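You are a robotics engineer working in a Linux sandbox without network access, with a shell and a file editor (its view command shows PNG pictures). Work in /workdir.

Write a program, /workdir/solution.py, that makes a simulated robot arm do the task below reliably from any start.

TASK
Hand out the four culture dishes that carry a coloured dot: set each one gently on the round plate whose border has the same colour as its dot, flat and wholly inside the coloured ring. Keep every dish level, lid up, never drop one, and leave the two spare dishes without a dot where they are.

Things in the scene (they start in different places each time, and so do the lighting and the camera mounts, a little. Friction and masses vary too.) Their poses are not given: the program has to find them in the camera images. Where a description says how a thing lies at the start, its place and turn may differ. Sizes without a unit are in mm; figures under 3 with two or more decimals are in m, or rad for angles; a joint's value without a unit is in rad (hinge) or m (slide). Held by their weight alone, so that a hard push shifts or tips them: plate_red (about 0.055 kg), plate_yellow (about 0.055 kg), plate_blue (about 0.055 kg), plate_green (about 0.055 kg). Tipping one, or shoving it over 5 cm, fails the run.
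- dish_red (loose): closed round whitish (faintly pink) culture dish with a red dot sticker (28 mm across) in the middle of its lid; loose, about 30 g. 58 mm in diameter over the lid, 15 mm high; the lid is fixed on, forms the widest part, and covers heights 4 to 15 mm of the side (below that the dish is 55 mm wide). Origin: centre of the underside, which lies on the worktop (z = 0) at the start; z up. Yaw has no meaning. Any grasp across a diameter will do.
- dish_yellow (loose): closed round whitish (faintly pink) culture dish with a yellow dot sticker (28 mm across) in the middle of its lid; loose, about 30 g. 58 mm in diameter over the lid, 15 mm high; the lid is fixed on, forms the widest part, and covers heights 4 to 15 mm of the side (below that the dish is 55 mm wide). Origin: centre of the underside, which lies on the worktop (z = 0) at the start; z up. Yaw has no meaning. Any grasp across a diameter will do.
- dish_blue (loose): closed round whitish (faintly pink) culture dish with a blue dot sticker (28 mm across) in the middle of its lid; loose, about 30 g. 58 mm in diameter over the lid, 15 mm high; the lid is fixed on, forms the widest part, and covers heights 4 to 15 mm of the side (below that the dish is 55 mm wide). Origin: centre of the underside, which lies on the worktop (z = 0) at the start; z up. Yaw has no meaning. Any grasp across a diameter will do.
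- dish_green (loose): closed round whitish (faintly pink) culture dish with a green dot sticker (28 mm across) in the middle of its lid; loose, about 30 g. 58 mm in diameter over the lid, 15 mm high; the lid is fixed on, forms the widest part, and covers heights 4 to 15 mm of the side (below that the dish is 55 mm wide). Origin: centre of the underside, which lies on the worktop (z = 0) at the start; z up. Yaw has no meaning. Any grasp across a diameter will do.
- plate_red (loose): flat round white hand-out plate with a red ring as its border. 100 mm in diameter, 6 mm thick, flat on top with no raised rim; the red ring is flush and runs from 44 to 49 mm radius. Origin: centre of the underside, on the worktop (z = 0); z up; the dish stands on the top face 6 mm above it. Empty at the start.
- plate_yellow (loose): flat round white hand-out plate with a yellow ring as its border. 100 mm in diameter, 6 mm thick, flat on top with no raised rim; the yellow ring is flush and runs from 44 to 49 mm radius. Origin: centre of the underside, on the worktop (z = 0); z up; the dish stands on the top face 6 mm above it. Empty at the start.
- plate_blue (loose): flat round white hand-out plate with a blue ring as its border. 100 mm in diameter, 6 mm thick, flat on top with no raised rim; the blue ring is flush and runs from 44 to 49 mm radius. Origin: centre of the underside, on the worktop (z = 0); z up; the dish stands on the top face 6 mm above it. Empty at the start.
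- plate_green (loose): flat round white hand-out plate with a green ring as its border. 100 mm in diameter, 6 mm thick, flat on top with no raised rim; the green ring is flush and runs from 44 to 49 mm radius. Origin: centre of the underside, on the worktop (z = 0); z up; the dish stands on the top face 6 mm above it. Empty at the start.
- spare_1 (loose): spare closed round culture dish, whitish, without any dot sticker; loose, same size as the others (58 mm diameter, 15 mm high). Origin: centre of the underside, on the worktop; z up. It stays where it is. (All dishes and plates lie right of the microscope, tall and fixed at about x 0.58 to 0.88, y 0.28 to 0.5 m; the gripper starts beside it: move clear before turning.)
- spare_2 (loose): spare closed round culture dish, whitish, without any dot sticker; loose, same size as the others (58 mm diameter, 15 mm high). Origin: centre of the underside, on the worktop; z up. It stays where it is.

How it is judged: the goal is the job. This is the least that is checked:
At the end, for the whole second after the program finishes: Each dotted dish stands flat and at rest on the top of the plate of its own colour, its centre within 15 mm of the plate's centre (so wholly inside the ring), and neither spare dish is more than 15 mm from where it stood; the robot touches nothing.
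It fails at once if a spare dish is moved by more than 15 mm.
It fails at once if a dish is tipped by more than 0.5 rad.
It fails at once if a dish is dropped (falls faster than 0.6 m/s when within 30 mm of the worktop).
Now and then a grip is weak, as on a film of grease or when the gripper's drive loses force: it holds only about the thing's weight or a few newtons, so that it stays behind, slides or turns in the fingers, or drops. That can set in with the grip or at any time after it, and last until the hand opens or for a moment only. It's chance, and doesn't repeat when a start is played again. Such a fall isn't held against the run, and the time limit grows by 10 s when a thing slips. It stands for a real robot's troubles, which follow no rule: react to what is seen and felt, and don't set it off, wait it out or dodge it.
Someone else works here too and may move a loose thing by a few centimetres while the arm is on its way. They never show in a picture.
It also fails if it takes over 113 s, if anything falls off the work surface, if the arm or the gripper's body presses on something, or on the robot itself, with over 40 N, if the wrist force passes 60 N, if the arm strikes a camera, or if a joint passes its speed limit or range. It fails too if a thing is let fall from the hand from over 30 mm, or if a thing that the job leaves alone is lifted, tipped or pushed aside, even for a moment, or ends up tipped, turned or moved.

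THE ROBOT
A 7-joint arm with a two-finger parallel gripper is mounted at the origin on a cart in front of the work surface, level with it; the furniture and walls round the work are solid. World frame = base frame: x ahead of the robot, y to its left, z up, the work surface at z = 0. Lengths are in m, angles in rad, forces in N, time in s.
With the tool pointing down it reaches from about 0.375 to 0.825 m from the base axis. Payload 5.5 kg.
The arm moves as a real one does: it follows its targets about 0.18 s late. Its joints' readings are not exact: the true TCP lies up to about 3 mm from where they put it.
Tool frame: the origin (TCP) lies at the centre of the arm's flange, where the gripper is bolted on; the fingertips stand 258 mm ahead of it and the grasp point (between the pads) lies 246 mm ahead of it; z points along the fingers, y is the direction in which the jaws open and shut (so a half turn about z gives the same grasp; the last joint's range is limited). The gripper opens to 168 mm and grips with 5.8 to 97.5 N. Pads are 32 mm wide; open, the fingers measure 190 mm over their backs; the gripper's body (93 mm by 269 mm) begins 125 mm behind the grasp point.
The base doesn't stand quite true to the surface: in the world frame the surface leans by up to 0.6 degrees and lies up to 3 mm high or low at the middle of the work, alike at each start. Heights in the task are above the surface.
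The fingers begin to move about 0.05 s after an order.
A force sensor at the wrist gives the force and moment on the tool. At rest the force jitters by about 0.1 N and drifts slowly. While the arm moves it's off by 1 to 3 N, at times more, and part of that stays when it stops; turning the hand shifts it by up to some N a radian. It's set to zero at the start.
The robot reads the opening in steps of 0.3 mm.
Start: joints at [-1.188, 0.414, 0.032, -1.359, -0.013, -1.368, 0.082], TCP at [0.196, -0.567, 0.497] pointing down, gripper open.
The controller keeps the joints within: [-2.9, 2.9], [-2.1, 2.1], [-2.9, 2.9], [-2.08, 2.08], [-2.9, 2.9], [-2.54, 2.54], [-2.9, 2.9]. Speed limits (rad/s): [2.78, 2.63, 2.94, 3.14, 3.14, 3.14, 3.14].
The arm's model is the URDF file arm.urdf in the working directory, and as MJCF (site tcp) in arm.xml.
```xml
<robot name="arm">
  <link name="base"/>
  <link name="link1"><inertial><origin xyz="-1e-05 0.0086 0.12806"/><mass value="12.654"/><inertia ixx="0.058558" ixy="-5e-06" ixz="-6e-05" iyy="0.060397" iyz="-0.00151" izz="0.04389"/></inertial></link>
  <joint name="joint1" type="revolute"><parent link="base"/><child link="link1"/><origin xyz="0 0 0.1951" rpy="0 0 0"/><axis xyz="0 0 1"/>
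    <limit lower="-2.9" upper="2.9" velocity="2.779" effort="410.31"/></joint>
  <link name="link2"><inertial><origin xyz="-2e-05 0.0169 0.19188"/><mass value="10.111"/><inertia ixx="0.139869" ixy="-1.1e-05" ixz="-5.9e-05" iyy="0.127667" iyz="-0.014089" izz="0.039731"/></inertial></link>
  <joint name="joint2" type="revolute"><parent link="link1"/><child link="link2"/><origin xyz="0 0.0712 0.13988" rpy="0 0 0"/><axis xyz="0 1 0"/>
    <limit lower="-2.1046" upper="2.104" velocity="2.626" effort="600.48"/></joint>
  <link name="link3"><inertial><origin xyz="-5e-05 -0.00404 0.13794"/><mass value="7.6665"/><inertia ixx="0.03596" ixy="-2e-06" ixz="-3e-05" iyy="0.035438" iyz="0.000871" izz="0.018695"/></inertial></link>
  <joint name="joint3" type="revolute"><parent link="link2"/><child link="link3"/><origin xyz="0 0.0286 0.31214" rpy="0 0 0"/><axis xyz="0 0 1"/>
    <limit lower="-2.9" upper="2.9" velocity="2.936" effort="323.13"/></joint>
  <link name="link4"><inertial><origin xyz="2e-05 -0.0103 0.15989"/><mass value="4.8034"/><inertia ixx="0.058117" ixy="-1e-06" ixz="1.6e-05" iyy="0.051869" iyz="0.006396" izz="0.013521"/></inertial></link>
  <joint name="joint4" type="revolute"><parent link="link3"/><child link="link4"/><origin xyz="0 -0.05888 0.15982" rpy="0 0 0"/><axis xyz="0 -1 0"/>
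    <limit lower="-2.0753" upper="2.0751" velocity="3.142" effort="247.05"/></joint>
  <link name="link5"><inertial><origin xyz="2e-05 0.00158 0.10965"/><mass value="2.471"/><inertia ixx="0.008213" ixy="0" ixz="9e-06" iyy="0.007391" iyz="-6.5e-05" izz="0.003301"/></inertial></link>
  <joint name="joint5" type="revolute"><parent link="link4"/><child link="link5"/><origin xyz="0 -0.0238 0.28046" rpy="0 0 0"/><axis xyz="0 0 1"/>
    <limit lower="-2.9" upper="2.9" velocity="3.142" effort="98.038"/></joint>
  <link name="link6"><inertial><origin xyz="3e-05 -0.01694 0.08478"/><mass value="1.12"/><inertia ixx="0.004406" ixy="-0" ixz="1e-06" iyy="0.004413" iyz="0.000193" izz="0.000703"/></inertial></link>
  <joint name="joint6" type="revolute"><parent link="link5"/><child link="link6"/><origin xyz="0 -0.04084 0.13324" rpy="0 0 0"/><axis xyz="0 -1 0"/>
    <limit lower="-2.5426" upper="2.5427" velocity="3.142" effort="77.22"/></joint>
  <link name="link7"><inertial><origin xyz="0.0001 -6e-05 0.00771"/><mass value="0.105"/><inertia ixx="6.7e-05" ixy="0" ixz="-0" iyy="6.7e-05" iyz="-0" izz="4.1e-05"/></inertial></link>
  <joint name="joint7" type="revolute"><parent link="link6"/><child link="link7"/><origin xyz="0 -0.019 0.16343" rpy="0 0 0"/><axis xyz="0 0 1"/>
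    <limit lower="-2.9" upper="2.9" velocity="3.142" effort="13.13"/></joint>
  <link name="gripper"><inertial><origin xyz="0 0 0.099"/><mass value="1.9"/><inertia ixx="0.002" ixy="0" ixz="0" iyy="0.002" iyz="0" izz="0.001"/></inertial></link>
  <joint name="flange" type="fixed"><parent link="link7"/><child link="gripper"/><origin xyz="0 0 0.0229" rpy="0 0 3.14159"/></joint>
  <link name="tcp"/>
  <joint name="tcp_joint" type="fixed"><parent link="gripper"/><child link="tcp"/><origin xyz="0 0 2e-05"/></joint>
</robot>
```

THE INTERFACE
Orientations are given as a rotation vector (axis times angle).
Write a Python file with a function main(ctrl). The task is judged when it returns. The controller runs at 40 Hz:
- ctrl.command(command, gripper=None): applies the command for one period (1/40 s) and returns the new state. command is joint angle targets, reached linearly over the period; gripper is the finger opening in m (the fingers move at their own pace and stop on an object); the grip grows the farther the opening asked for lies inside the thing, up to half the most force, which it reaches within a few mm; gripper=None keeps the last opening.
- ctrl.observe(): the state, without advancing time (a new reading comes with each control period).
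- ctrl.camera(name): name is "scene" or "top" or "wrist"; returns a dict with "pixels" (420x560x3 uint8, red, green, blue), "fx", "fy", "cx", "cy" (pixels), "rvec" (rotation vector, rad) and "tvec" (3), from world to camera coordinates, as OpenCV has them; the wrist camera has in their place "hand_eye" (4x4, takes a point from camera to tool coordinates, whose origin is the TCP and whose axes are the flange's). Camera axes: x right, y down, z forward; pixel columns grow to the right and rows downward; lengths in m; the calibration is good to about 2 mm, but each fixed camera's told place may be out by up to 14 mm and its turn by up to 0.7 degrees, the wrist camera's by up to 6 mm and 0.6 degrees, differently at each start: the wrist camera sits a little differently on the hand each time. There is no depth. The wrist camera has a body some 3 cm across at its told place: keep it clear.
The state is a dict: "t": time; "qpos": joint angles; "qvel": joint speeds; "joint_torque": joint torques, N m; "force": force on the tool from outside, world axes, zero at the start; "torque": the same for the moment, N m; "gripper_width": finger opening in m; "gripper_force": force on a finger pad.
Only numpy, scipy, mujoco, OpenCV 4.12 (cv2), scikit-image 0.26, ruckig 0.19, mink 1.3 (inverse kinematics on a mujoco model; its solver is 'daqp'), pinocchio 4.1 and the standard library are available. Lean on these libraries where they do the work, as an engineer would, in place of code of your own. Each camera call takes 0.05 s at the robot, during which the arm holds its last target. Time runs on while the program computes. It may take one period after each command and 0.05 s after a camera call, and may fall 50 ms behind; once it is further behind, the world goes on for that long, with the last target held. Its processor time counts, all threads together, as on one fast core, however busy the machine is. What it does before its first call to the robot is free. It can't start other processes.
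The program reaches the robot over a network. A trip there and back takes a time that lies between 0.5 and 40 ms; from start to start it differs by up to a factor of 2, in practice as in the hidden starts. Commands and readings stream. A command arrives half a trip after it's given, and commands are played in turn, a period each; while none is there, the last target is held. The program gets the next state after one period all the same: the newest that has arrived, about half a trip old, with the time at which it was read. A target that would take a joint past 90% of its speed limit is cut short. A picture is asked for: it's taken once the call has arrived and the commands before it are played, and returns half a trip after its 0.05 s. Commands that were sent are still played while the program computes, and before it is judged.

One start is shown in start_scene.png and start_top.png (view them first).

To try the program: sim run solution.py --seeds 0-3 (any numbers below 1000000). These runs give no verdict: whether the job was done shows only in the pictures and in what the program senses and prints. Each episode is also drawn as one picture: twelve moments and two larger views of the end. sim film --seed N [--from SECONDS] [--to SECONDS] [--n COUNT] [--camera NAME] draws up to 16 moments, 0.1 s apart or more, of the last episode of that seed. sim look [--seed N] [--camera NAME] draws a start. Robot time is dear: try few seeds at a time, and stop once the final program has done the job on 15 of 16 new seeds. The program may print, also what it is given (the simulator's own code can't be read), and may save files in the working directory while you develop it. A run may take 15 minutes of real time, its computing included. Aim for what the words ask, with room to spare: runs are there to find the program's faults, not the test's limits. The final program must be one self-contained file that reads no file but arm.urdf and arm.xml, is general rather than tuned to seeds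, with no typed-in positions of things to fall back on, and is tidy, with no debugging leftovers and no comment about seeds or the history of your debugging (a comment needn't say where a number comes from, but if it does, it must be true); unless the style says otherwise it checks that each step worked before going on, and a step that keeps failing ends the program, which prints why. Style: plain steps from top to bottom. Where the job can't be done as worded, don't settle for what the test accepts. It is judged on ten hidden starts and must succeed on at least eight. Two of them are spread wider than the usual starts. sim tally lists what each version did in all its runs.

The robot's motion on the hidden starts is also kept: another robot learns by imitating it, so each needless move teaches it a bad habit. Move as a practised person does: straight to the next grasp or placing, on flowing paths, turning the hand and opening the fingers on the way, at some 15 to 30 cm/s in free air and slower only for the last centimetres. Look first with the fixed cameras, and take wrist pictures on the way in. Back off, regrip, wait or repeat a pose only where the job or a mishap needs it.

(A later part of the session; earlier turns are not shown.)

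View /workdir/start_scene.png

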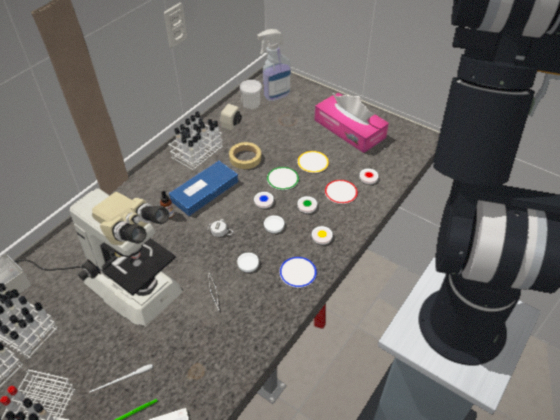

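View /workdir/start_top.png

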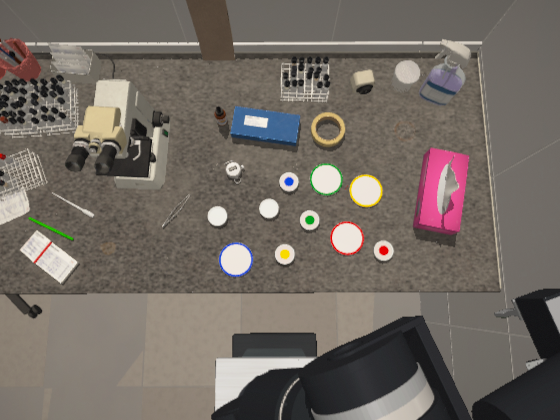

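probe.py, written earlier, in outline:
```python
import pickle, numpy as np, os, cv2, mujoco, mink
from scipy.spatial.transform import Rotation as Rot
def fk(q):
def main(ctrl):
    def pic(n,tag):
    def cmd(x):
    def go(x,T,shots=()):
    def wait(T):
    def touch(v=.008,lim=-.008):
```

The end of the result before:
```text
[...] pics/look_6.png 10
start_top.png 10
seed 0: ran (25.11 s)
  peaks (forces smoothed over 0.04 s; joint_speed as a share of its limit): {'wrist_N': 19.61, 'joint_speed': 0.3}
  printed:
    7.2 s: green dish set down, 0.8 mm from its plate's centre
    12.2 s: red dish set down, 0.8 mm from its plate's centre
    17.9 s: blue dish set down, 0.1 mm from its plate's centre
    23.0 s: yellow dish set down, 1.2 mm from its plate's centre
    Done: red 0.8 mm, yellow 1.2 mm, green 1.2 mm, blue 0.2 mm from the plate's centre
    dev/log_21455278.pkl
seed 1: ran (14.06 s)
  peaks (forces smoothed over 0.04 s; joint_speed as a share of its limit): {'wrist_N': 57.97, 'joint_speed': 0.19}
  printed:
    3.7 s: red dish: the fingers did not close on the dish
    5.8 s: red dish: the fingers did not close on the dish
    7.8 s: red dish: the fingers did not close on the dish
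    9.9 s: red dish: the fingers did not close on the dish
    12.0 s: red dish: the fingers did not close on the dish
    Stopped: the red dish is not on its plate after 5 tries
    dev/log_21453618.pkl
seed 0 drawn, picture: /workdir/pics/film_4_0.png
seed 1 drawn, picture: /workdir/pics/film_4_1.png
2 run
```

```bash
cd /workdir; cat > dev/g.py <<'E'
import sys,pickle;sys.path.insert(0,'.')
import numpy as np
from probe import fk
np.set_printoptions(precision=1,suppress=True,linewidth=170)
d=pickle.load(open(sys.argv[1],'rb'));t0,t1=map(float,sys.argv[2:4]);st=int(sys.argv[4]) if len(sys.argv)>4 else 1
ev=[(l['t'],f"{l['t']:.3f} c{fk(l['qc'])[0]*1e3} m{fk(l['qpos'])[0]*1e3} F{l['force']} g{l['g']*1e3:.1f} w{l['gripper_width']*1e3:.1f} f{l['gripper_force']:.1f}") for l in d['log'][::st]]
ev+=[(p['after']['t'],f"PIC {p['name']} {p.get('plane',np.zeros(1))*1e3} "+' '.join(f"{k[0][0]}{str(k[1])[0]}{v*1e3}" for k,v in p.get('found',{}).items())) for p in d['pics']]
for t,s in sorted(ev):
    if t0<t<t1: print(s)
E
python dev/g.py dev/log_21453618.pkl 1.5 4.2; python dev/g.py dev/log_21455278.pkl 2.5 7.8 2
python - <<'E'
import pickle,cv2,numpy as np
d=pickle.load(open('dev/log_21453618.pkl','rb'))
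cv2.imwrite('m.png',np.hstack([p['cam']['pixels'][...,::-1] for p in d['pics'][2:6]]))
E
```

View /workdir/m.png

```text
1.525 c[ 373.7 -343.3  183.6] m[ 337.1 -392.   221.3] F[0.2 0.2 1.1] g82.0 w81.9 f0.0
PIC wrist [0. 0. 0.] dr[ 432.6 -293.6] dg[ 549.1 -282.1] pb[ 564.  -145.2] s0[ 639. -240.]
1.633 c[ 383.5 -330.7  173.6] m[ 354.8 -369.5  205.5] F[ 0.5  0.7 -0.8] g82.0 w81.9 f0.0
1.658 c[ 387.3 -325.7  169.6] m[ 358.7 -364.   201.9] F[ 1.2  2.2 -1.6] g82.0 w81.9 f0.0
1.683 c[ 391.1 -320.9  165.6] m[ 362.  -358.8  198.5] F[ 0.5  2.1 -1. ] g82.0 w81.9 f0.0
1.708 c[ 394.6 -316.2  161.6] m[ 365.3 -354.2  195.5] F[-1.3  0.6 -0.3] g82.0 w81.9 f0.0
1.733 c[ 397.9 -311.8  157.6] m[ 368.8 -350.   192.3] F[-0.8  0.6  0.2] g82.0 w81.9 f0.0
1.758 c[ 400.9 -307.7  153.6] m[ 372.6 -345.8  189.1] F[-0.9 -0.4  0.8] g82.0 w81.9 f0.0
1.783 c[ 403.5 -304.   149.6] m[ 376.6 -341.4  185.6] F[-0.9 -0.2  1.3] g82.0 w81.9 f0.0
1.808 c[ 406.  -300.7  145.6] m[ 380.5 -336.8  181.9] F[-0.4  0.4  1.2] g82.0 w81.9 f0.0
1.833 c[ 408.3 -297.8  141.6] m[ 384.3 -332.   178. ] F[0.3 0.3 1.6] g82.0 w81.9 f0.0
1.858 c[ 410.4 -295.4  137.6] m[ 388.1 -327.2  174. ] F[0.2 0.7 2.1] g82.0 w81.9 f0.0
1.883 c[ 412.5 -293.4  133.6] m[ 391.7 -322.4  169.9] F[0.2 1.2 1.2] g82.0 w81.9 f0.0
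1.908 c[ 414.6 -291.8  129.6] m[ 395.1 -317.7  165.8] F[1.  1.3 0.8] g82.0 w81.9 f0.0
1.933 c[ 416.7 -290.7  125.6] m[ 398.4 -313.3  161.6] F[ 1.6  1.5 -0.3] g82.0 w81.9 f0.0
1.958 c[ 418.8 -290.   121.6] m[ 401.4 -309.2  157.6] F[ 0.7  1.4 -0.3] g82.0 w81.9 f0.0
1.983 c[ 420.9 -289.7  117.6] m[ 404.3 -305.4  153.5] F[0.3 1.3 0.2] g82.0 w81.9 f0.0
2.008 c[ 423.  -289.7  113.6] m[ 406.9 -302.   149.5] F[ 0.6  1.4 -0.4] g82.0 w81.9 f0.0
2.033 c[ 425.  -290.   109.6] m[ 409.5 -299.1  145.5] F[ 0.4  1.9 -0.1] g82.0 w81.9 f0.0
2.058 c[ 426.8 -290.4  105.6] m[ 412.  -296.5  141.5] F[-0.3  1.6 -0.1] g82.0 w81.9 f0.0
2.083 c[ 428.5 -290.9  101.6] m[ 414.3 -294.5  137.6] F[ 0.8  2.2 -0.1] g82.0 w81.9 f0.0
2.108 c[ 429.9 -291.6   97.6] m[ 416.7 -292.8  133.7] F[-0.   1.7  0. ] g82.0 w81.9 f0.0
2.133 c[ 431.  -292.2   93.6] m[ 419.  -291.5  129.8] F[-0.6  2.3 -0.1] g82.0 w81.9 f0.0
2.158 c[ 431.7 -292.8   89.6] m[ 421.2 -290.7  125.8] F[ 0.7  1.7 -0.3] g82.0 w81.9 f0.0
2.183 c[ 432.2 -293.2   85.6] m[ 423.4 -290.1  121.9] F[ 0.8  1.5 -0. ] g82.0 w81.9 f0.0
2.208 c[ 432.5 -293.5   81.6] m[ 425.4 -289.8  117.8] F[ 1.1  1.7 -0.2] g82.0 w81.9 f0.0
2.233 c[ 432.6 -293.6   77.6] m[ 427.3 -289.7  113.8] F[ 1.7  0.9 -0.2] g82.0 w81.9 f0.0
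2.258 c[ 432.6 -293.6   73.6] m[ 429.1 -289.9  109.7] F[1.6 1.3 0.1] g82.0 w81.9 f0.0
2.283 c[ 432.6 -293.6   69.6] m[ 430.5 -290.2  105.6] F[1.3 0.6 0.7] g82.0 w81.9 f0.0
2.308 c[ 432.6 -293.6   65.6] m[ 431.7 -290.5  101.4] F[1.4 0.1 0.5] g82.0 w81.9 f0.0
2.333 c[ 432.6 -293.6   61.6] m[ 432.7 -290.9   97.3] F[ 1.  -0.   0.4] g82.0 w81.9 f0.0
2.358 c[ 432.6 -293.6   57.6] m[ 433.5 -291.2   93.1] F[0.7 0.1 0.3] g82.0 w81.9 f0.0
2.383 c[ 432.6 -293.6   53.6] m[ 434.  -291.4   88.9] F[0.7 0.4 0.2] g82.0 w81.9 f0.0
2.408 c[ 432.6 -293.6   49.7] m[ 434.3 -291.6   84.8] F[ 0.5 -0.2  0.3] g82.0 w81.9 f0.0
2.433 c[ 432.6 -293.6   45.9] m[ 434.6 -291.7   80.7] F[-0.  -0.6 -0.1] g82.0 w81.9 f0.0
2.458 c[ 432.6 -293.6   42.4] m[ 434.7 -291.8   76.7] F[ 0.1 -0.1 -0.3] g82.0 w81.9 f0.0
2.483 c[ 432.6 -293.6   39.3] m[ 434.8 -291.9   72.7] F[ 0.6  0.2 -0.4] g82.0 w81.9 f0.0
2.508 c[ 432.6 -293.6   33. ] m[ 434.9 -292.    68.7] F[-0.   0.8  0.2] g82.0 w81.9 f0.0
PIC wrist [0. 0. 0.] dr[ 427.  -294.9] dg[ 545.4 -282.9] pb[ 561.  -145.8] s0[ 633. -240.]
2.617 c[ 432.6 -293.6   29.8] m[ 435.1 -292.1   52.1] F[1.  0.1 0.2] g82.0 w81.9 f0.0
2.642 c[ 432.5 -293.6   29.3] m[ 434.9 -292.    48.6] F[ 0.7  0.2 -0.7] g82.0 w81.9 f0.0
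2.667 c[ 432.3 -293.7   29.1] m[ 434.5 -291.9   45.4] F[-0.   0.3 -0.6] g82.0 w81.9 f0.0
2.692 c[ 431.9 -293.8   29. ] m[ 434.2 -291.8   42.6] F[-0.2  0.2 -0.6] g82.0 w81.9 f0.0
2.717 c[ 431.4 -293.9   29. ] m[ 434.  -291.7   40.2] F[-0.  -0.1 -0.9] g82.0 w81.9 f0.0
2.742 c[ 430.7 -294.    29. ] m[ 433.9 -291.8   38. ] F[-0.2 -0.1 -0.3] g82.0 w81.9 f0.0
2.767 c[ 429.9 -294.2   29. ] m[ 433.9 -291.8   36.2] F[-0.2  0.1 -0.6] g82.0 w81.9 f0.0
2.792 c[ 429.1 -294.4   29. ] m[ 433.8 -291.8   34.6] F[ 0.1  0.3 -0.5] g82.0 w81.9 f0.0
2.817 c[ 428.4 -294.6   29. ] m[ 433.7 -291.8   33.4] F[ 0.1 -0.1 -0.5] g82.0 w81.9 f0.0
2.842 c[ 427.8 -294.7   29. ] m[ 433.6 -291.8   32.4] F[ 0.3 -0.  -0.6] g82.0 w81.9 f0.0
2.867 c[ 427.3 -294.8   29. ] m[ 433.4 -291.7   31.7] F[ 0.3  0.2 -0.6] g82.0 w81.9 f0.0
2.892 c[ 427.  -294.9   29. ] m[ 433.2 -291.6   31.2] F[ 0.3  0.4 -0.4] g82.0 w81.9 f0.0
PIC wrist [0. 0. 0.] dr[ 426.6 -294.6] dg[ 545.9 -282. ] pb[ 561.6 -144.2]
3.000 c[ 427.  -294.9   29. ] m[ 430.8 -291.9   29.6] F[-0.3  0.1 -0.2] g82.0 w81.9 f0.0
3.025 c[ 426.9 -294.8   28.9] m[ 430.  -292.1   29.3] F[0.1 0.  0.1] g82.0 w81.9 f0.0
3.050 c[ 426.8 -294.7   28.6] m[ 429.4 -292.3   29.1] F[-0.1 -0.  -0.3] g82.0 w81.9 f0.0
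3.075 c[ 426.6 -294.6   28. ] m[ 428.9 -292.6   28.9] F[-0.3  0.1 -0.2] g82.0 w81.9 f0.0
3.100 c[ 426.6 -294.6   27.1] m[ 428.5 -292.8   28.7] F[-0.3  0.3 -0.1] g82.0 w81.9 f0.0
3.125 c[ 426.6 -294.6   25.9] m[ 428.1 -293.1   28.6] F[-0.1  0.1  0. ] g82.0 w81.9 f0.0
3.150 c[ 426.6 -294.6   24.5] m[ 427.9 -293.4   28.5] F[0.1 0.3 0.2] g82.0 w81.9 f0.0
3.175 c[ 426.6 -294.6   23. ] m[ 427.7 -293.7   28.4] F[0.1 0.  0.1] g82.0 w81.9 f0.0
3.200 c[ 426.6 -294.6   21.5] m[ 427.6 -294.    28.3] F[0.2 0.1 0. ] g82.0 w81.9 f0.0
3.225 c[ 426.6 -294.6   20. ] m[ 427.6 -294.3   28.2] F[0.2 0.2 0.1] g82.0 w81.9 f0.0
3.250 c[ 426.6 -294.6   18.5] m[ 427.7 -294.6   28. ] F[0.3 0.3 0. ] g82.0 w81.9 f0.0
3.275 c[ 426.6 -294.6   17. ] m[ 427.9 -294.8   27.6] F[0.2 0.1 0.4] g82.0 w81.9 f0.0
3.300 c[ 426.6 -294.6   15.5] m[ 428.  -295.    27.1] F[-0.1  0.   0.7] g82.0 w81.9 f0.0
3.325 c[ 426.6 -294.6   14. ] m[ 428.1 -295.1   26.4] F[-0.   0.2  0.7] g82.0 w81.9 f0.0
3.350 c[ 426.6 -294.6   12.5] m[ 428.2 -295.2   25.4] F[-0.2 -0.2  0.6] g82.0 w81.9 f0.0
3.375 c[ 426.6 -294.6   11. ] m[ 428.2 -295.2   24.2] F[0.1 0.1 0.6] g82.0 w81.9 f0.0
3.400 c[ 426.6 -294.6    9.5] m[ 428.1 -295.2   22.8] F[ 0.2 -0.2  0.8] g82.0 w81.9 f0.0
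3.425 c[ 426.6 -294.6    8.1] m[ 427.9 -295.1   21.2] F[0.6 0.5 0.4] g82.0 w81.9 f0.0
3.450 c[ 426.6 -294.6    6.9] m[ 427.7 -295.    19.5] F[0.1 0.3 0.6] g82.0 w81.9 f0.0
3.475 c[ 426.6 -294.6    6. ] m[ 427.5 -294.9   17.8] F[0.4 0.3 0.2] g82.0 w81.9 f0.0
3.500 c[ 426.6 -294.6    5.4] m[ 427.2 -294.8   16. ] F[ 0.   0.3 -0.4] g82.0 w81.9 f0.0
3.525 c[ 426.6 -294.6    5.1] m[ 427.  -294.7   14.2] F[-0.4  0.4 -0.4] g82.0 w81.9 f0.0
3.550 c[ 426.6 -294.6    5. ] m[ 426.8 -294.6   12.5] F[ 0.1  0.4 -0.6] g82.0 w81.9 f0.0
3.575 c[ 426.6 -294.6    5. ] m[ 426.6 -294.4   10.9] F[ 0.1  0.2 -0.6] g82.0 w81.9 f0.0
3.600 c[ 426.6 -294.6    5. ] m[ 426.3 -294.3    9.4] F[ 0.2  0.  -1.1] g82.0 w81.9 f0.0
3.625 c[ 426.6 -294.6    5. ] m[ 426.1 -294.2    8.2] F[ 0.2 -0.  -1.3] g82.0 w81.9 f0.0
3.650 c[ 426.6 -294.6    5. ] m[ 426.  -294.1    7.1] F[-0.1  0.2 -1.1] g57.8 w81.9 f0.0
3.675 c[ 426.6 -294.6    5. ] m[ 425.8 -294.1    6.2] F[-0.3  0.2 -1. ] g57.8 w81.9 f0.0
3.700 c[ 426.6 -294.6    5. ] m[ 425.8 -294.     5.6] F[-0.1  0.1 -1.1] g57.8 w81.9 f0.0
3.725 c[ 426.6 -294.6    5. ] m[ 426.1 -294.1    5.4] F[ 6.  11.9 33.3] g57.8 w80.6 f16.9
3.750 c[ 426.6 -294.6    5. ] m[ 426.3 -294.3    5.3] F[ 1.5  6.2 45.9] g82.0 w77.4 f23.3
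3.775 c[ 426.6 -294.6    5.1] m[ 426.4 -294.5    5.3] F[ 1.1  5.1 42.4] g82.0 w73.4 f21.5
3.800 c[ 426.6 -294.6    5.4] m[ 426.5 -294.7    5.3] F[ 0.1  3.1 38.8] g82.0 w68.9 f19.5
3.825 c[ 426.6 -294.6    6. ] m[ 426.4 -294.7    5.3] F[-3.8  2.6 38. ] g82.0 w70.2 f19.0
3.850 c[ 426.6 -294.6    7. ] m[ 426.2 -294.9    5.3] F[-9.8  0.2 36.6] g82.0 w73.4 f18.4
3.875 c[ 426.6 -294.6    8.3] m[ 425.7 -295.3    5.4] F[-21.6  -0.7  37. ] g82.0 w76.6 f18.6
3.900 c[ 426.6 -294.6   10.2] m[ 424.9 -295.6    5.4] F[-30.3   2.3  48.4] g82.0 w78.7 f24.4
3.925 c[ 426.6 -294.6   12.4] m[ 424.3 -295.8    5.4] F[-24.9   5.8  56. ] g82.0 w80.1 f28.1
3.950 c[ 426.6 -294.6   15.1] m[ 423.9 -296.     5.4] F[-22.3   9.   56.5] g82.0 w80.6 f28.4
3.975 c[ 426.6 -294.6   18.2] m[ 423.7 -296.     5.4] F[-19.4   5.2  46.6] g82.0 w81.1 f23.5
4.000 c[ 426.6 -294.6   21.7] m[ 423.5 -296.     5.6] F[-15.5  -1.6  21.8] g82.0 w81.4 f11.1
4.025 c[ 426.6 -294.6   25.5] m[ 423.9 -296.     5.8] F[ 2.   0.6 -1.6] g82.0 w81.7 f0.0
4.050 c[ 426.6 -294.6   29.4] m[ 423.9 -296.1    6.3] F[ 0.4 -1.1 -0.8] g82.0 w81.9 f0.0
4.075 c[ 426.6 -294.6   33.4] m[ 423.5 -295.9    7.1] F[ 1.   1.2 -1.8] g82.0 w81.9 f0.0
4.100 c[ 426.6 -294.6   37.3] m[ 422.6 -295.5    8.4] F[-0.5 -0.2 -2.2] g82.0 w81.9 f0.0
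4.125 c[ 426.6 -294.6   41.2] m[ 421.8 -295.    10.2] F[-0.4  0.2 -1.9] g82.0 w81.9 f0.0
4.150 c[ 426.6 -294.6   44.8] m[ 421.2 -294.6   12.7] F[-0.8  0.3 -1.7] g82.0 w81.9 f0.0
4.175 c[ 426.6 -294.6   48.1] m[ 421.1 -294.5   15.7] F[-0.6  0.6 -1.6] g82.0 w81.9 f0.0
PIC wrist [ 3.1 -2.2 -2.1] py[ 424. -255.] dy[ 545.2 -189.6] dg[ 538.  -297.3] pb[ 680.5 -129.2] s0[ 696. -240.]
2.617 c[ 537.5 -298.2   33.1] m[ 539.1 -298.9   51.6] F[ 0.4 -0.  -1.2] g82.0 w81.9 f0.0
2.667 c[ 537.7 -297.8   32.4] m[ 538.1 -298.4   45.3] F[-0.4  0.4 -1.6] g82.0 w81.9 f0.0
2.717 c[ 537.9 -297.4   31.9] m[ 537.6 -298.2   40.6] F[-0.2  0.9 -1.7] g82.0 w81.9 f0.0
2.767 c[ 538.  -297.3   30.9] m[ 537.5 -298.2   37.3] F[ 0.2  0.7 -1.5] g82.0 w81.9 f0.0
2.817 c[ 538.  -297.3   28.8] m[ 537.7 -298.3   35.2] F[-0.1  0.  -0.7] g82.0 w81.9 f0.0
2.867 c[ 538.  -297.3   26. ] m[ 538.  -298.2   34. ] F[-0.3 -0.2 -0.2] g82.0 w81.9 f0.0
2.917 c[ 538.  -297.3   23. ] m[ 538.6 -298.1   33. ] F[0.3 0.2 0.1] g82.0 w81.9 f0.0
2.967 c[ 538.  -297.3   20. ] m[ 539.1 -298.    31.8] F[0.2 0.3 0.8] g82.0 w81.9 f0.0
3.017 c[ 538.  -297.3   17. ] m[ 539.4 -297.9   29.8] F[-0.2 -0.5  0.8] g82.0 w81.9 f0.0
3.067 c[ 538.  -297.3   14. ] m[ 539.4 -297.7   27.2] F[0.3 0.3 0.5] g82.0 w81.9 f0.0
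3.117 c[ 538.  -297.3   11.2] m[ 539.1 -297.4   24.1] F[ 0.2  0.1 -0.1] g82.0 w81.9 f0.0
3.167 c[ 538.  -297.3    9.4] m[ 538.8 -297.2   20.8] F[-0.2  0.1 -0.4] g82.0 w81.9 f0.0
3.217 c[ 538.  -297.3    8.7] m[ 538.4 -297.    17.4] F[-0.2 -0.3  0.2] g82.0 w81.9 f0.0
3.267 c[ 538.  -297.3    8.6] m[ 538.1 -296.9   14.2] F[ 0.   0.1 -0.1] g82.0 w81.9 f0.0
3.317 c[ 538.  -297.3    8.6] m[ 537.8 -296.7   11.6] F[ 0.  -0.4 -0.8] g82.0 w81.9 f0.0
3.367 c[ 538.  -297.3    8.6] m[ 537.6 -296.6    9.8] F[-0.4 -0.4 -0.8] g57.8 w81.9 f0.0
3.417 c[ 538.  -297.3    8.6] m[ 537.5 -296.6    8.8] F[-0.5  0.  -0.6] g57.8 w81.1 f0.0
3.467 c[ 538.  -297.3    8.6] m[ 537.7 -296.7    8.5] F[-0.5  0.2 -0.4] g57.8 w74.5 f0.0
3.517 c[ 538.  -297.3    8.6] m[ 538.  -296.8    8.5] F[-0.3  0.3 -0.2] g57.8 w65.4 f0.0
3.567 c[ 538.  -297.3    8.6] m[ 538.1 -296.9    8.5] F[-0.3  0.1 -0.1] g57.8 w60.4 f0.0
3.617 c[ 538.  -297.3    8.6] m[ 538.2 -297.     8.5] F[-0.4  0.3 -0.2] g57.8 w58.8 f0.0
3.667 c[ 538.  -297.3    8.6] m[ 538.2 -297.1    8.5] F[-0.3  0.2 -0.5] g57.8 w58.3 f6.1
3.717 c[ 538.  -297.3    8.8] m[ 538.1 -297.3    8.6] F[-0.3  0.2 -0.5] g57.8 w58.0 f10.1
3.767 c[ 538.  -297.3    9.6] m[ 538.  -297.4    8.6] F[-0.3  0.1 -0.5] g57.8 w58.0 f10.8
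3.817 c[ 538.  -297.3   12. ] m[ 538.  -297.4    8.6] F[-0.2  0.2 -0.4] g57.8 w58.0 f10.9
3.867 c[ 538.  -297.3   16.1] m[ 538.  -297.4    8.6] F[-0.2  0.1 -0.5] g57.8 w58.0 f10.9
3.917 c[ 538.  -297.3   21.9] m[ 538.  -297.4    8.6] F[-0.2  0.2 -0.5] g57.8 w58.0 f10.9
3.967 c[ 538.  -297.3   29.1] m[ 538.  -297.4    8.8] F[ 1.  -0.5 -1.4] g57.8 w58.0 f10.9
4.017 c[ 538.  -297.3   37. ] m[ 536.6 -296.8   10.1] F[ 0.   0.5 -1.7] g57.8 w58.0 f10.9
4.067 c[ 538.  -297.    44.8] m[ 534.6 -296.    13.3] F[-1.   0.3 -1.7] g57.8 w58.0 f10.9
4.117 c[ 538.3 -296.    51.8] m[ 534.1 -295.9   19. ] F[-0.5 -0.1 -2. ] g57.8 w58.0 f10.9
4.167 c[ 538.8 -293.7   57.2] m[ 534.9 -296.5   26.6] F[-0.6 -0.7 -1.3] g57.8 w58.0 f10.9
4.217 c[ 539.8 -289.8   61. ] m[ 536.3 -297.2   35.2] F[ 0.2 -1.   0.2] g57.8 w58.0 f10.9
4.267 c[ 541.1 -284.1   62.9] m[ 537.8 -297.5   43.7] F[ 0.1 -1.2  0.6] g57.8 w58.0 f10.9
4.317 c[ 542.9 -276.6   63.6] m[ 539.1 -296.7   51.1] F[-0.3 -1.2  1. ] g57.8 w58.0 f10.9
4.367 c[ 545.1 -267.5   63.6] m[ 540.3 -294.3   56.8] F[-0.7 -1.2  0.8] g57.8 w58.0 f10.9
4.417 c[ 547.7 -256.7   63.6] m[ 541.7 -290.1   60.8] F[-1.6 -0.7  0.4] g57.8 w58.0 f10.9
4.467 c[ 550.5 -244.8   63.6] m[ 544.3 -284.8   63.5] F[-0.1 -1.   0.5] g57.8 w58.0 f10.9
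4.517 c[ 553.5 -232.3   63.6] m[ 546.8 -277.4   64.8] F[ 0.7 -1.7  0.5] g57.8 w58.0 f10.9
4.567 c[ 556.5 -219.7   63.6] m[ 548.2 -267.7   64.8] F[ 0.5 -1.  -0.4] g57.8 w58.0 f10.9
4.617 c[ 559.5 -207.    63.6] m[ 549.1 -256.4   64.3] F[-0.4 -1.  -0.5] g57.8 w58.0 f10.9
4.667 c[ 562.6 -194.4   63.6] m[ 550.5 -244.4   64. ] F[-0.3 -1.1 -1.1] g57.8 w58.0 f10.9
4.717 c[ 565.6 -181.7   63.6] m[ 552.3 -231.9   63.9] F[-1.3 -0.4 -0.5] g57.8 w58.0 f10.9
4.767 c[ 568.6 -169.1   63.6] m[ 555.1 -219.5   64. ] F[-1.1 -1.  -0.1] g57.8 w58.0 f10.9
4.817 c[ 571.6 -156.5   63.6] m[ 558.3 -207.    64.2] F[ 0.1 -0.3 -0.7] g57.8 w58.0 f10.9
4.867 c[ 574.7 -143.8   63.6] m[ 561.4 -194.4   64.4] F[ 0.2 -0.4 -0.1] g57.8 w58.0 f10.9
4.917 c[ 577.7 -131.2   63.6] m[ 564.4 -181.8   64.5] F[ 0.4  0.  -0.1] g57.8 w58.0 f10.9
4.967 c[ 580.7 -118.5   63.6] m[ 567.4 -169.2   64.5] F[ 0.2 -0.1  0.1] g57.8 w58.0 f10.9
PIC wrist [ 3.6 -1.4 -1.8] py[ 423.7 -254. ] dy[ 545.  -188.5] pg[597.3 -40.2] pb[ 680.3 -128.5] s0[ 696. -240.]
5.100 c[588.7 -85.3  63.6] m[ 575.6 -134.9   64.5] F[-0.4  0.3 -1.2] g57.8 w58.0 f10.8
5.150 c[591.1 -74.   63.6] m[ 578.5 -121.7   64.5] F[-0.9  2.1 -1.1] g57.8 w58.0 f10.9
5.200 c[592.8 -64.2  63.6] m[ 580.8 -110.4   64.5] F[ 0.3 -0.8 -1.1] g57.8 w58.0 f10.9
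5.250 c[593.7 -56.   63.6] m[582.8 -99.   64.5] F[-0.3 -1.6 -0.1] g57.8 w58.0 f10.9
5.300 c[594.3 -49.6  63.2] m[585.1 -87.4  64.8] F[ 0.4  0.  -1. ] g57.8 w58.0 f10.9
5.350 c[594.9 -45.   61.7] m[587.7 -76.1  65.3] F[0.4 0.8 0.4] g57.8 w58.0 f10.9
5.400 c[595.6 -42.1  58.5] m[589.9 -66.   65.6] F[-0.1  1.7 -1. ] g57.8 w58.0 f10.9
5.450 c[596.2 -40.7  54.1] m[591.2 -57.4  65.5] F[0.1 1.7 0.6] g57.8 w58.0 f10.9
5.500 c[596.8 -40.2  49.3] m[592.  -50.7  64.7] F[-0.9  1.3  0.6] g57.8 w58.0 f10.9
5.550 c[597.5 -40.5  41.6] m[593.5 -46.1  62.7] F[-0.3  1.9  1.2] g57.8 w58.0 f10.9
PIC wrist [ 3.8 -0.7 -1.5] dy[ 544.7 -188.9] pg[597.1 -40.1] pb[ 680.  -128.9]
5.683 c[597.5 -40.4  38.6] m[598.4 -41.3  52.6] F[1.1 0.8 0.3] g57.8 w58.0 f10.9
5.733 c[597.3 -40.3  38.5] m[598.6 -41.2  47.9] F[ 0.8 -0.5  0.1] g57.8 w58.0 f10.9
5.783 c[597.3 -40.3  38.4] m[598.  -41.1  43.8] F[ 0.3 -0.6 -0.8] g57.8 w58.0 f10.9
5.833 c[597.3 -40.3  37.6] m[597.2 -41.   40.8] F[ 0.1 -0.1 -1.5] g57.8 w58.0 f10.9
5.883 c[597.3 -40.3  35.6] m[596.6 -41.   39. ] F[-0.2 -0.2 -0.8] g57.8 w58.0 f10.9
5.933 c[597.3 -40.3  32.8] m[596.7 -41.   38.3] F[-0.1  0.  -0.6] g57.8 w58.0 f10.9
5.983 c[597.3 -40.3  29.8] m[597.2 -41.   38. ] F[-0.1  0.2  0.3] g57.8 w58.0 f10.9
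6.033 c[597.3 -40.3  26.8] m[597.9 -40.9  37.3] F[0.1 0.2 0.4] g57.8 w58.0 f10.9
6.083 c[597.3 -40.3  23.8] m[598.3 -40.9  35.9] F[0.1 0.5 0.1] g57.8 w58.0 f10.9
6.133 c[597.3 -40.3  20.8] m[598.4 -40.8  33.5] F[-0.3 -0.3  0.2] g57.8 w58.0 f10.9
6.183 c[597.3 -40.3  17.8] m[598.1 -40.6  30.6] F[-0.1 -0.1  0.4] g57.8 w58.0 f10.9
6.233 c[597.3 -40.3  15.5] m[597.7 -40.4  27.3] F[-0.5 -0.3 -0.2] g57.8 w58.0 f10.9
6.283 c[597.3 -40.3  14.4] m[597.3 -40.2  23.9] F[-0.7  0.3 -0.5] g57.8 w58.0 f10.9
6.333 c[597.3 -40.3  14.2] m[597.1 -40.2  20.8] F[-0.3 -0.1 -0.2] g57.8 w58.0 f10.9
6.383 c[597.3 -40.3  14.2] m[596.8 -40.2  18. ] F[-0.1 -0.1 -0.8] g57.8 w58.0 f10.9
6.433 c[597.3 -40.3  14.2] m[596.5 -40.2  15.9] F[-0.4  0.1 -1. ] g57.8 w58.0 f10.9
6.483 c[597.3 -40.3  14.1] m[596.5 -40.2  14.6] F[-0.5  0.  -0.8] g57.8 w58.0 f10.9
6.533 c[597.3 -40.3  13.8] m[596.6 -40.2  14.1] F[-0.4 -0.1 -0.6] g57.8 w58.0 f10.9
6.583 c[597.3 -40.3  13.4] m[596.9 -40.3  14.1] F[-0.1  0.1 -0.1] g57.8 w58.0 f10.9
6.633 c[597.3 -40.3  13. ] m[597.2 -40.3  14.1] F[-0.2  0.2 -0.1] g57.8 w58.0 f10.9
6.683 c[597.3 -40.3  12.6] m[597.5 -40.3  14.1] F[ 0.1  0.2 -0.2] g57.8 w58.0 f10.9
6.733 c[597.3 -40.3  12.3] m[597.7 -40.3  14. ] F[ 0.   0.2 -0.3] g57.8 w58.0 f10.9
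6.783 c[597.3 -40.3  12.2] m[597.7 -40.3  13.9] F[-0.3  0.2 -0.2] g57.8 w58.0 f10.9
6.833 c[597.3 -40.3  12.2] m[597.7 -40.3  13.6] F[-0.2  0.2 -0.3] g57.8 w58.0 f10.9
6.883 c[597.3 -40.3  12.2] m[597.6 -40.3  13.2] F[-0.1  0.4 -0.2] g57.8 w58.0 f10.9
6.933 c[597.3 -40.3  12.2] m[597.5 -40.3  12.8] F[-0.2  0.3 -0.2] g57.8 w58.0 f10.9
6.983 c[597.3 -40.3  12.2] m[597.4 -40.3  12.5] F[-0.3  0.2 -0.3] g57.8 w58.0 f10.9
7.033 c[597.3 -40.3  12.3] m[597.3 -40.4  12.3] F[-0.1 -0.1 -0.5] g82.0 w58.0 f10.9
7.083 c[597.3 -40.3  12.5] m[597.3 -40.4  12.2] F[-0.2  0.2 -0.2] g82.0 w58.8 f0.0
7.133 c[597.3 -40.3  12.5] m[597.3 -40.4  12.2] F[-0.3  0.2 -0. ] g82.0 w65.4 f0.0
PIC wrist [ 2.9  2.6 -9.8] dy[ 544.4 -189. ] pg[596.8 -40. ] dg[597.4 -40.6] pb[ 679.9 -128.9]
7.267 c[597.3 -40.3  12.7] m[597.3 -40.4  12.2] F[-0.4  0.2 -0.1] g82.0 w80.6 f0.0
7.317 c[597.3 -40.3  13.5] m[597.3 -40.4  12.2] F[-0.3  0.2 -0.1] g82.0 w81.7 f0.0
7.367 c[597.3 -40.3  15.9] m[597.3 -40.4  12.2] F[-0.3  0.3 -0.1] g82.0 w81.9 f0.0
7.417 c[597.3 -40.3  20. ] m[597.3 -40.4  12.2] F[-0.3  0.2 -0.2] g82.0 w81.9 f0.0
7.467 c[597.3 -40.3  25.8] m[597.3 -40.4  12.2] F[-0.2  0.1 -0.1] g82.0 w81.9 f0.0
7.517 c[597.3 -40.3  32.8] m[597.1 -40.4  12.4] F[ 1.2  0.3 -0.9] g82.0 w81.9 f0.0
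7.567 c[597.3 -40.3  40.2] m[595.  -40.4  13.6] F[-0.1  0.3 -2.1] g82.0 w81.9 f0.0
7.617 c[596.8 -39.7  47.4] m[593.3 -40.6  16.9] F[-1.   0.1 -2.5] g82.0 w81.9 f0.0
7.667 c[595.7 -38.1  53.6] m[593.3 -40.7  22.6] F[-1.2  0.3 -2.2] g82.0 w81.9 f0.0
7.717 c[593.4 -35.   58.2] m[594.5 -40.9  30.1] F[-0.2  0.1 -1. ] g82.0 w81.9 f0.0
7.767 c[589.8 -30.2  60.9] m[595.9 -40.8  38.2] F[ 0.1 -0.1  0.2] g82.0 w81.9 f0.0
```

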